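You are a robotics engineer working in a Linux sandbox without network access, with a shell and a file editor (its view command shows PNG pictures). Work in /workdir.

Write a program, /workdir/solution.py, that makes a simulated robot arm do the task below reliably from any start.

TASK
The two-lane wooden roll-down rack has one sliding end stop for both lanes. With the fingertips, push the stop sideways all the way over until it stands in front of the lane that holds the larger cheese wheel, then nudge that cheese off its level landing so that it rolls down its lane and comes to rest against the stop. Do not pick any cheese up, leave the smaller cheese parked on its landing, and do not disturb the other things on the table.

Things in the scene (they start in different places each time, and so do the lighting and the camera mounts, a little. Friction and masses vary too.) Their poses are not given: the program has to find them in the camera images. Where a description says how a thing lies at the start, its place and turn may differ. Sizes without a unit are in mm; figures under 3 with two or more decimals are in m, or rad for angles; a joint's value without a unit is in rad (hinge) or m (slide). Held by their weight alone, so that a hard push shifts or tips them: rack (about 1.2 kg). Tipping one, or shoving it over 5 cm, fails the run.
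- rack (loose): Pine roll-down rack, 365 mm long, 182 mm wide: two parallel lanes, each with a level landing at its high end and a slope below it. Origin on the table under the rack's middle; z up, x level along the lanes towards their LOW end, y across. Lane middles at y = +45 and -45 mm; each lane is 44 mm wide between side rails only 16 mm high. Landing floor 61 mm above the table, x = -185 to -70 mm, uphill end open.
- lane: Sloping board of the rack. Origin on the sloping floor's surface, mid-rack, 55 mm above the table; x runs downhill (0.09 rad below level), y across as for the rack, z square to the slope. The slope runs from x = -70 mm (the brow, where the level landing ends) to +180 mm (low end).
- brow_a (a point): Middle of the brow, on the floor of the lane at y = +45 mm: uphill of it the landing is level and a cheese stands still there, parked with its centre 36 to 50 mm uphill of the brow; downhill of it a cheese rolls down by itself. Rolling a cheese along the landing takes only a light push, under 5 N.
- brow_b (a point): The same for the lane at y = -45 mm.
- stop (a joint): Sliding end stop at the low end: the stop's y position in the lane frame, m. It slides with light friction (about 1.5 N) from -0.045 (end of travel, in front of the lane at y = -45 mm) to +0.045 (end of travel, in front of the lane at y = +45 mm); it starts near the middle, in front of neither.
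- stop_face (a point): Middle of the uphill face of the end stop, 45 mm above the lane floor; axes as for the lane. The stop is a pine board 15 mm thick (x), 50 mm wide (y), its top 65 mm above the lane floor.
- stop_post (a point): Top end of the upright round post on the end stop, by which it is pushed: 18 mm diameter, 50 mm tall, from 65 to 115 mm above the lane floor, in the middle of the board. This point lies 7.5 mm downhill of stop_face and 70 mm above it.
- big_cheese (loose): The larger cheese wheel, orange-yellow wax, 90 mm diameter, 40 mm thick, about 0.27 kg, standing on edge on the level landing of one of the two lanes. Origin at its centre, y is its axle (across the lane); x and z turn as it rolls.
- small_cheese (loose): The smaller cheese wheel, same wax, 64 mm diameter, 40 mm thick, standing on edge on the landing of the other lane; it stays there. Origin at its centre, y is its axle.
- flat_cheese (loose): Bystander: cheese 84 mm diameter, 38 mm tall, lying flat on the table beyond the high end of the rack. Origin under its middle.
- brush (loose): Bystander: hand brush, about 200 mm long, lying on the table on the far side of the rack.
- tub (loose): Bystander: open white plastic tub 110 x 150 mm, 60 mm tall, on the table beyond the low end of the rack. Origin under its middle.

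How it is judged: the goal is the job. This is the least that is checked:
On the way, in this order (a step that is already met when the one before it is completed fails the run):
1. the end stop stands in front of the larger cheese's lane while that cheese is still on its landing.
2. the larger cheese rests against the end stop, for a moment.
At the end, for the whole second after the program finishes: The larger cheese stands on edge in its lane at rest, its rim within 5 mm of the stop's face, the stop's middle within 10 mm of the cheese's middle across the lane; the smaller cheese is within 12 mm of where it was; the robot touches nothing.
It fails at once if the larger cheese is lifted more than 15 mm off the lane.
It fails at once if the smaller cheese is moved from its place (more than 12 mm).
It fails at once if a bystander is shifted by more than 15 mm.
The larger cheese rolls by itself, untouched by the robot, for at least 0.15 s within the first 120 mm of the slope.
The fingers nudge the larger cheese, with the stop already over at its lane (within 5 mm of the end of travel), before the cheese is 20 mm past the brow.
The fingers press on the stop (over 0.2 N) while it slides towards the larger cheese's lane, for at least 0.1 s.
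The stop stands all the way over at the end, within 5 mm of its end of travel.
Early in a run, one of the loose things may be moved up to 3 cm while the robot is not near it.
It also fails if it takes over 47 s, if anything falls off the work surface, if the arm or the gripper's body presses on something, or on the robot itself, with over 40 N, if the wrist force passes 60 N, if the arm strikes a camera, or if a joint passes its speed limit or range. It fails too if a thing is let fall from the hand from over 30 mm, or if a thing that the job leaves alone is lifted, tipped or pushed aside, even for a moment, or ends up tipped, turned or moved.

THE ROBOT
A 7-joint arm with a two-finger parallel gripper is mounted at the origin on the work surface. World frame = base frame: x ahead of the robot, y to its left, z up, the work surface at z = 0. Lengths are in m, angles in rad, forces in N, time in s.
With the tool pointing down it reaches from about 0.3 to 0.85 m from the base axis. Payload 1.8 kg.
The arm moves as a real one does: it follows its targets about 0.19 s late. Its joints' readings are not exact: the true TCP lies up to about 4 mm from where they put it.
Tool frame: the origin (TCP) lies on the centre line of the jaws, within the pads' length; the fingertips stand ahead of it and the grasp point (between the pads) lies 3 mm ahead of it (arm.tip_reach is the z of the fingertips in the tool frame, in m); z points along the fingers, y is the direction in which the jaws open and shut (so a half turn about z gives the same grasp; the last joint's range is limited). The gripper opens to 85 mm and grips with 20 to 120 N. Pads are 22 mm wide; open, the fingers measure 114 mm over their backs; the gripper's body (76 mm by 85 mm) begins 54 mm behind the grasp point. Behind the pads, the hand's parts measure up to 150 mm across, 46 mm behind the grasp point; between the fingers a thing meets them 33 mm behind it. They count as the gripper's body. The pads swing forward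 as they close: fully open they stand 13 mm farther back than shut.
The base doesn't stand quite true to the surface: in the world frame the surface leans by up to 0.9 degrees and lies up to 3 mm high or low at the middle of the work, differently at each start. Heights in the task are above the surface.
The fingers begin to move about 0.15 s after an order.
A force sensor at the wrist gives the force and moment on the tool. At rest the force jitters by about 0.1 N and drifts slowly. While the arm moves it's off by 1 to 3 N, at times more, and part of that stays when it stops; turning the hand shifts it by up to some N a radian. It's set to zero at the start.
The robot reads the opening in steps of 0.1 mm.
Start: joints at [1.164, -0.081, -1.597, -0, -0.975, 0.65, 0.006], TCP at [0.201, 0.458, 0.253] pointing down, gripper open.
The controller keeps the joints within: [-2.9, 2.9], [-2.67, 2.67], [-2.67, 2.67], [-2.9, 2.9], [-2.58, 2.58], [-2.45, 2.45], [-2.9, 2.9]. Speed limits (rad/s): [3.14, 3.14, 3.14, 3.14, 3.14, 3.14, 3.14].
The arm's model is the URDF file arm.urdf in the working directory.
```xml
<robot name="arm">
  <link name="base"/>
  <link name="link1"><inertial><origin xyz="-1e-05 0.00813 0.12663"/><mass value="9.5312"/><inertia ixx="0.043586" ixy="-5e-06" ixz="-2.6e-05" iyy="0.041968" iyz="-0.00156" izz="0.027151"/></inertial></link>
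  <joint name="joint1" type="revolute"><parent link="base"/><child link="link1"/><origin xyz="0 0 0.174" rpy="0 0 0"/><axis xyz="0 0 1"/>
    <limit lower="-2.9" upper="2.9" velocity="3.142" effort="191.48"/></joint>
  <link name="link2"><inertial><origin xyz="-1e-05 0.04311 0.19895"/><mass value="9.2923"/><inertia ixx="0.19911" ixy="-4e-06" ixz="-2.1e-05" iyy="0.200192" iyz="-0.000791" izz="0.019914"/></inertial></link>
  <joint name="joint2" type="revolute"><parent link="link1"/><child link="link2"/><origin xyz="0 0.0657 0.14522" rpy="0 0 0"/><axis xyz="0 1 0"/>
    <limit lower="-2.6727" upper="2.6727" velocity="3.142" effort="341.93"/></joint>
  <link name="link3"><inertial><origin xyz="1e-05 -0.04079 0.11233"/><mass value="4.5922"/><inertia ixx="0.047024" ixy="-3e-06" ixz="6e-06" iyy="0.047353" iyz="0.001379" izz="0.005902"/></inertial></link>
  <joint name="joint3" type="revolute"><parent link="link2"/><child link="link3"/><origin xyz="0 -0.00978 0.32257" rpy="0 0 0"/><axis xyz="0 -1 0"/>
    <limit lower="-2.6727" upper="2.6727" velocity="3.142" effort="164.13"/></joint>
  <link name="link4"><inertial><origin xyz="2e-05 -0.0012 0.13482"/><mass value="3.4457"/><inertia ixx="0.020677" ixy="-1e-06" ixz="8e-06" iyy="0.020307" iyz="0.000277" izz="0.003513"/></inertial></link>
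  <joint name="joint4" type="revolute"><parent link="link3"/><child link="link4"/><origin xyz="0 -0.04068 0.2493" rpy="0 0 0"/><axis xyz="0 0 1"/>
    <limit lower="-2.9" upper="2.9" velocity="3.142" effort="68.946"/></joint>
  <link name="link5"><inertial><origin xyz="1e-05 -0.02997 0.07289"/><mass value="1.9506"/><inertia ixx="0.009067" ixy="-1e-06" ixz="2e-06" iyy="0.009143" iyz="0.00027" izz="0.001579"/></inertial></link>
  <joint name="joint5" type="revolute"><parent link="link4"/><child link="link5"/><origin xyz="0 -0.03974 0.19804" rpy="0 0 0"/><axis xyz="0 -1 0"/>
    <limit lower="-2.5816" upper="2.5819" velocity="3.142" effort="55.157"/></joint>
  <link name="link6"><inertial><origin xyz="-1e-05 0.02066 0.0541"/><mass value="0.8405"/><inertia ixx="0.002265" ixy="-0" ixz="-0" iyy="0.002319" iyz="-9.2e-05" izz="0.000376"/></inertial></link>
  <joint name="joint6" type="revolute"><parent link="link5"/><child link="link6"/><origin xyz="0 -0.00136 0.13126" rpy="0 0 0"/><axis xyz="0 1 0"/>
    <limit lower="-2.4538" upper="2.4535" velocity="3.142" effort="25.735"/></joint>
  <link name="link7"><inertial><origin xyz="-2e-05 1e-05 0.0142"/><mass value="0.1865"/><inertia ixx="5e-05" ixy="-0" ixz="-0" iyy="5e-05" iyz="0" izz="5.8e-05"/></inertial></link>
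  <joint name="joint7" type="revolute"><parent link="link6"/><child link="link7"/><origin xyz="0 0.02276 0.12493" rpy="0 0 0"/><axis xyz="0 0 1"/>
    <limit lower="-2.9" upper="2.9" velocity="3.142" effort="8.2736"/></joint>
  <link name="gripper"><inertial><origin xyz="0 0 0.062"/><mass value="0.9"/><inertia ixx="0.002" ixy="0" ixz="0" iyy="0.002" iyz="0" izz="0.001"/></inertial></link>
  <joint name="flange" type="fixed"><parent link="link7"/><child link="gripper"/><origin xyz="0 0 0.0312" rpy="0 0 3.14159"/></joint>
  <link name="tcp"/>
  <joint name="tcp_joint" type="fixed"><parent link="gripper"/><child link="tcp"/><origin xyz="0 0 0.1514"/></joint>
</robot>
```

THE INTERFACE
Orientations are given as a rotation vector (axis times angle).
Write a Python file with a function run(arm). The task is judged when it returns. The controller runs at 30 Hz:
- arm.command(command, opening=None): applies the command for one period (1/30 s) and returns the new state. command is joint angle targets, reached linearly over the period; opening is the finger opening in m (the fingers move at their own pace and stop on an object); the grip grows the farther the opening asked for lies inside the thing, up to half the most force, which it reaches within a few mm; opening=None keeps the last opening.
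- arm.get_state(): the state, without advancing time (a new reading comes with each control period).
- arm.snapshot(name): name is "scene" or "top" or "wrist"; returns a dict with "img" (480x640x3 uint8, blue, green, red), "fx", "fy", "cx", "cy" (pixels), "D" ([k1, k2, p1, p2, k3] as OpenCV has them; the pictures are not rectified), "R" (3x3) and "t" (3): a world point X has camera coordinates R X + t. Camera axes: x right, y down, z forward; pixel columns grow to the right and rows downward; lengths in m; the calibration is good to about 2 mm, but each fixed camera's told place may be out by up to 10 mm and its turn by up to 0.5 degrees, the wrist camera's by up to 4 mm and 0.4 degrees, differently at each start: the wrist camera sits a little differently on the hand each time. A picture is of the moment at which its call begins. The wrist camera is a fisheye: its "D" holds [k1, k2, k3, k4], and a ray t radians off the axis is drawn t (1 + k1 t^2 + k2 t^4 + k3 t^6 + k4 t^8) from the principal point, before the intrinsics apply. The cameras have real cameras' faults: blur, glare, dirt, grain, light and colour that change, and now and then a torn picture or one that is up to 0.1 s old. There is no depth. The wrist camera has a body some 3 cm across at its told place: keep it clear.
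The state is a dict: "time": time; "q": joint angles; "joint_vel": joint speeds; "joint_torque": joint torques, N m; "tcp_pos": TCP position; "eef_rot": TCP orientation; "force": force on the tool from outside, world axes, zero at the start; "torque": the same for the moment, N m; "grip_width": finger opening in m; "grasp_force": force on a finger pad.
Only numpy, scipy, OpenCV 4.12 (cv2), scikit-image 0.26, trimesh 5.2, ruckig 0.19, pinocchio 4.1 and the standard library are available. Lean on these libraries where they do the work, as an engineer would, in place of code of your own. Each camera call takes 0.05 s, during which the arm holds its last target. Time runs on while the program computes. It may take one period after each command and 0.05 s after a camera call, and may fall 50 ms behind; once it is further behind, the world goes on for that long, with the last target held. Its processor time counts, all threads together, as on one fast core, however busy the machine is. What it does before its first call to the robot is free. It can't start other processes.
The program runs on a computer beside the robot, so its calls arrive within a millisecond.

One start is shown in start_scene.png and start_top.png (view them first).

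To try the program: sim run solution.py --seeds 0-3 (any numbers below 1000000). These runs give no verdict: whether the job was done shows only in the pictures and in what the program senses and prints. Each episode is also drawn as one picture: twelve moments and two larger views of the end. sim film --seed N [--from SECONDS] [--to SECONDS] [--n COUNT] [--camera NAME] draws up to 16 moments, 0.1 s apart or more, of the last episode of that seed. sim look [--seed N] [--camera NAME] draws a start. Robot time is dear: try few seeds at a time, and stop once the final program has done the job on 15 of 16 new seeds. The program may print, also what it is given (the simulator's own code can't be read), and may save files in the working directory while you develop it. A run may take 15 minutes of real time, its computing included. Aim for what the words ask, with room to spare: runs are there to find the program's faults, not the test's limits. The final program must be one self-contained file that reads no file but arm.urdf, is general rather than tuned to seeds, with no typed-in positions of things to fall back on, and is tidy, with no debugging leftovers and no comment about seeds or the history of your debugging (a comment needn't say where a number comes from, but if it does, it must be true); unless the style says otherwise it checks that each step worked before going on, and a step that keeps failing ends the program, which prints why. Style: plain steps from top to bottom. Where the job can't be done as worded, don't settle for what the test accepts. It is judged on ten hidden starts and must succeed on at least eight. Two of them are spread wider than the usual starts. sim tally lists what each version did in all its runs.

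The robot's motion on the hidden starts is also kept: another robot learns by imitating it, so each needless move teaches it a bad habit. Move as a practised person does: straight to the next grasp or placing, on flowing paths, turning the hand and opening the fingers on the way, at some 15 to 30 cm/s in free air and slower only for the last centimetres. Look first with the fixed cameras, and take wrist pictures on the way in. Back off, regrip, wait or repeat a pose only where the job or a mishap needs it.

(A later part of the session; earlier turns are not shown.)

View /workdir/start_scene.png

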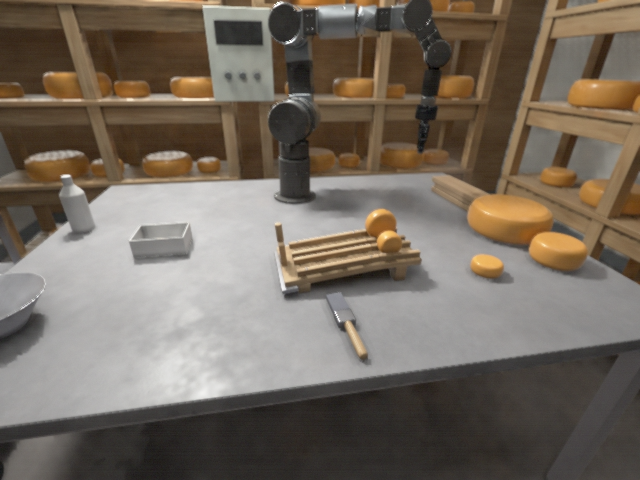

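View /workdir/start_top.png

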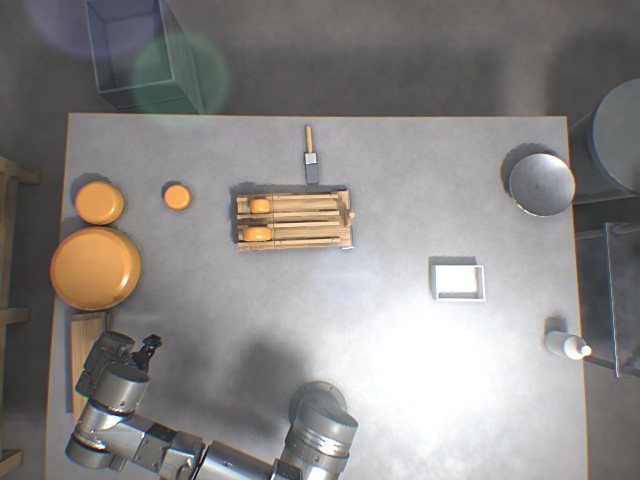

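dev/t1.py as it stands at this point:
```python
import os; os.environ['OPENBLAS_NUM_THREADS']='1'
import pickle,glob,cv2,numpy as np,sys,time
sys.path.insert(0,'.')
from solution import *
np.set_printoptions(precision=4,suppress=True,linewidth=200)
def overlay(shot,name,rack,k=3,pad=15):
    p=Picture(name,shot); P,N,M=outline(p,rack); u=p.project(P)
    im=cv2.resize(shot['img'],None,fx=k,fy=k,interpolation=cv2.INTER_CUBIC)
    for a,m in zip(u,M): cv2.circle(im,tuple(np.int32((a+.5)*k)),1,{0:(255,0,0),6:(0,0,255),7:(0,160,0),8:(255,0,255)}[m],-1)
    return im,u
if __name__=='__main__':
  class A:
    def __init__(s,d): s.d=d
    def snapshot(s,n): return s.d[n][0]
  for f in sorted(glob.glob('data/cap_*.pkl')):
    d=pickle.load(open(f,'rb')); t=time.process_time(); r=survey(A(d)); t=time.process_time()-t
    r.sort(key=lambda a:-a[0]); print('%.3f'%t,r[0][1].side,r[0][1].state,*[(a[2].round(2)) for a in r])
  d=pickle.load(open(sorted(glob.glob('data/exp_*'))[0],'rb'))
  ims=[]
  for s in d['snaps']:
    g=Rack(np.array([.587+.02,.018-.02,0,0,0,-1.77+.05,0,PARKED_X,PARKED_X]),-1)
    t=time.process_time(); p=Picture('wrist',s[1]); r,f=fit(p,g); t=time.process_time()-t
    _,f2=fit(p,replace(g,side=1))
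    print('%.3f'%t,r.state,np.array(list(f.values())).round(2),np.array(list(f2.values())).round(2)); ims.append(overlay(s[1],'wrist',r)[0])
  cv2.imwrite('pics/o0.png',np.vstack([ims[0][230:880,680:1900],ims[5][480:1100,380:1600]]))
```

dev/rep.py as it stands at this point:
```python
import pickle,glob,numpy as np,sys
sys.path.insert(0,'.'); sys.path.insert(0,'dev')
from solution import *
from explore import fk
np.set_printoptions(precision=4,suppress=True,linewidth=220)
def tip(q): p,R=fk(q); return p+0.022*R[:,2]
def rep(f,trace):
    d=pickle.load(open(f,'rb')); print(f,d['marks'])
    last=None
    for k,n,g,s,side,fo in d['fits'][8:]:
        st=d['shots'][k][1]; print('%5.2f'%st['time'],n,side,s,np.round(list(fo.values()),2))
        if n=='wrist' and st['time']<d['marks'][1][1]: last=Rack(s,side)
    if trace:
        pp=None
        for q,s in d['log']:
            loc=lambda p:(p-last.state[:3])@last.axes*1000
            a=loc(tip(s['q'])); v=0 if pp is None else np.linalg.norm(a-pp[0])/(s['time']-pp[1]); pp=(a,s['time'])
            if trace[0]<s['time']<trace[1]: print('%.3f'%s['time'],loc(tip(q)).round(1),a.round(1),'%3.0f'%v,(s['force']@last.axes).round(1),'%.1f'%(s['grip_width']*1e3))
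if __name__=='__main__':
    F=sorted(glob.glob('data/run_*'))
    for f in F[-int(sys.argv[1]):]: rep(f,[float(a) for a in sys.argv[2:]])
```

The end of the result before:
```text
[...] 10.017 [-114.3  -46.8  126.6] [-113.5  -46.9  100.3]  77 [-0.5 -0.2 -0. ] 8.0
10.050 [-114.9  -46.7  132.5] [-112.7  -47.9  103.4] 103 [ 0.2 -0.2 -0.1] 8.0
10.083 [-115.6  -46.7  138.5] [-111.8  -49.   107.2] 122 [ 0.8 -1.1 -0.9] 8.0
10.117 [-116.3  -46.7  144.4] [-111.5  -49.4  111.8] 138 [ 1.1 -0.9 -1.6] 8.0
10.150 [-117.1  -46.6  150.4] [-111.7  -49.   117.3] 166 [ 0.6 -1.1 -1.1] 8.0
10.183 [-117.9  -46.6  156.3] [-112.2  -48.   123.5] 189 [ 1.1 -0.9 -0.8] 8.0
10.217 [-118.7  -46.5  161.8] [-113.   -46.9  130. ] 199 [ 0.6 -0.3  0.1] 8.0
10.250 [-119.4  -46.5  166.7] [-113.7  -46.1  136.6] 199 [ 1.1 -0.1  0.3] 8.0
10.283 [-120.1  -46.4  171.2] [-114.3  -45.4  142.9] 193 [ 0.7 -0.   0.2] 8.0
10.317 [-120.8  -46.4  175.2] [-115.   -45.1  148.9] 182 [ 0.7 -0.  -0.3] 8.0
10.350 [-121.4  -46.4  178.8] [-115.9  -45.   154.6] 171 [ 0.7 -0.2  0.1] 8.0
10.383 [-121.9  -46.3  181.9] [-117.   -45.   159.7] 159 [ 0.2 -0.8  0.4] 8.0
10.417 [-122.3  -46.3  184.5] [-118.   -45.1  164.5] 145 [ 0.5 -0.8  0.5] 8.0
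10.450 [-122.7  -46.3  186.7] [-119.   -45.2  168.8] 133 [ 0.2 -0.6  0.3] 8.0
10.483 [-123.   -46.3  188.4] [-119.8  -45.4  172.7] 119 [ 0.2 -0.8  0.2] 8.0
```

```bash
cd /workdir; cat > dev/show.py <<'E'
import sys,pickle,glob; sys.path.insert(0,'dev')
from t1 import *
F=sorted(glob.glob('data/run_*')); d=pickle.load(open(F[int(sys.argv[1])],'rb'))
fits={f[0]:f for f in d['fits']}
ims=[]
for k in map(int,sys.argv[2:]):
    n,st,sh=d['shots'][k]; f=fits[k%len(d['shots'])]; im,u=overlay(sh,n,Rack(f[3],f[4]),2 if n=='wrist' else 4)
    c=np.clip(np.int32((u.max(0)+u.min(0))/2*(2 if n=='wrist' else 4))-(400,260),0,np.array(im.shape[1::-1])-(800,520)); im=im[c[1]:c[1]+520,c[0]:c[0]+800].copy()
    cv2.putText(im,'%d t=%.2f %s'%(k,st['time'],np.round(list(f[5].values()),2)),(5,20),0,.6,(255,255,255),2); ims.append(im)
if len(ims)%2: ims.append(ims[0]*0)
cv2.imwrite('pics/show.png',np.vstack([np.hstack(ims[i:i+2]) for i in range(0,len(ims),2)]))
E
python3 dev/show.py -1 2 6 7 9 10 11; sim film --seed 2 --from 8.6 --to 11.6 --n 16 --camera scene
```

View /workdir/pics/show.png

View /workdir/pics/film_18_2.png

```text
picture: /workdir/pics/part_0_2.png
```

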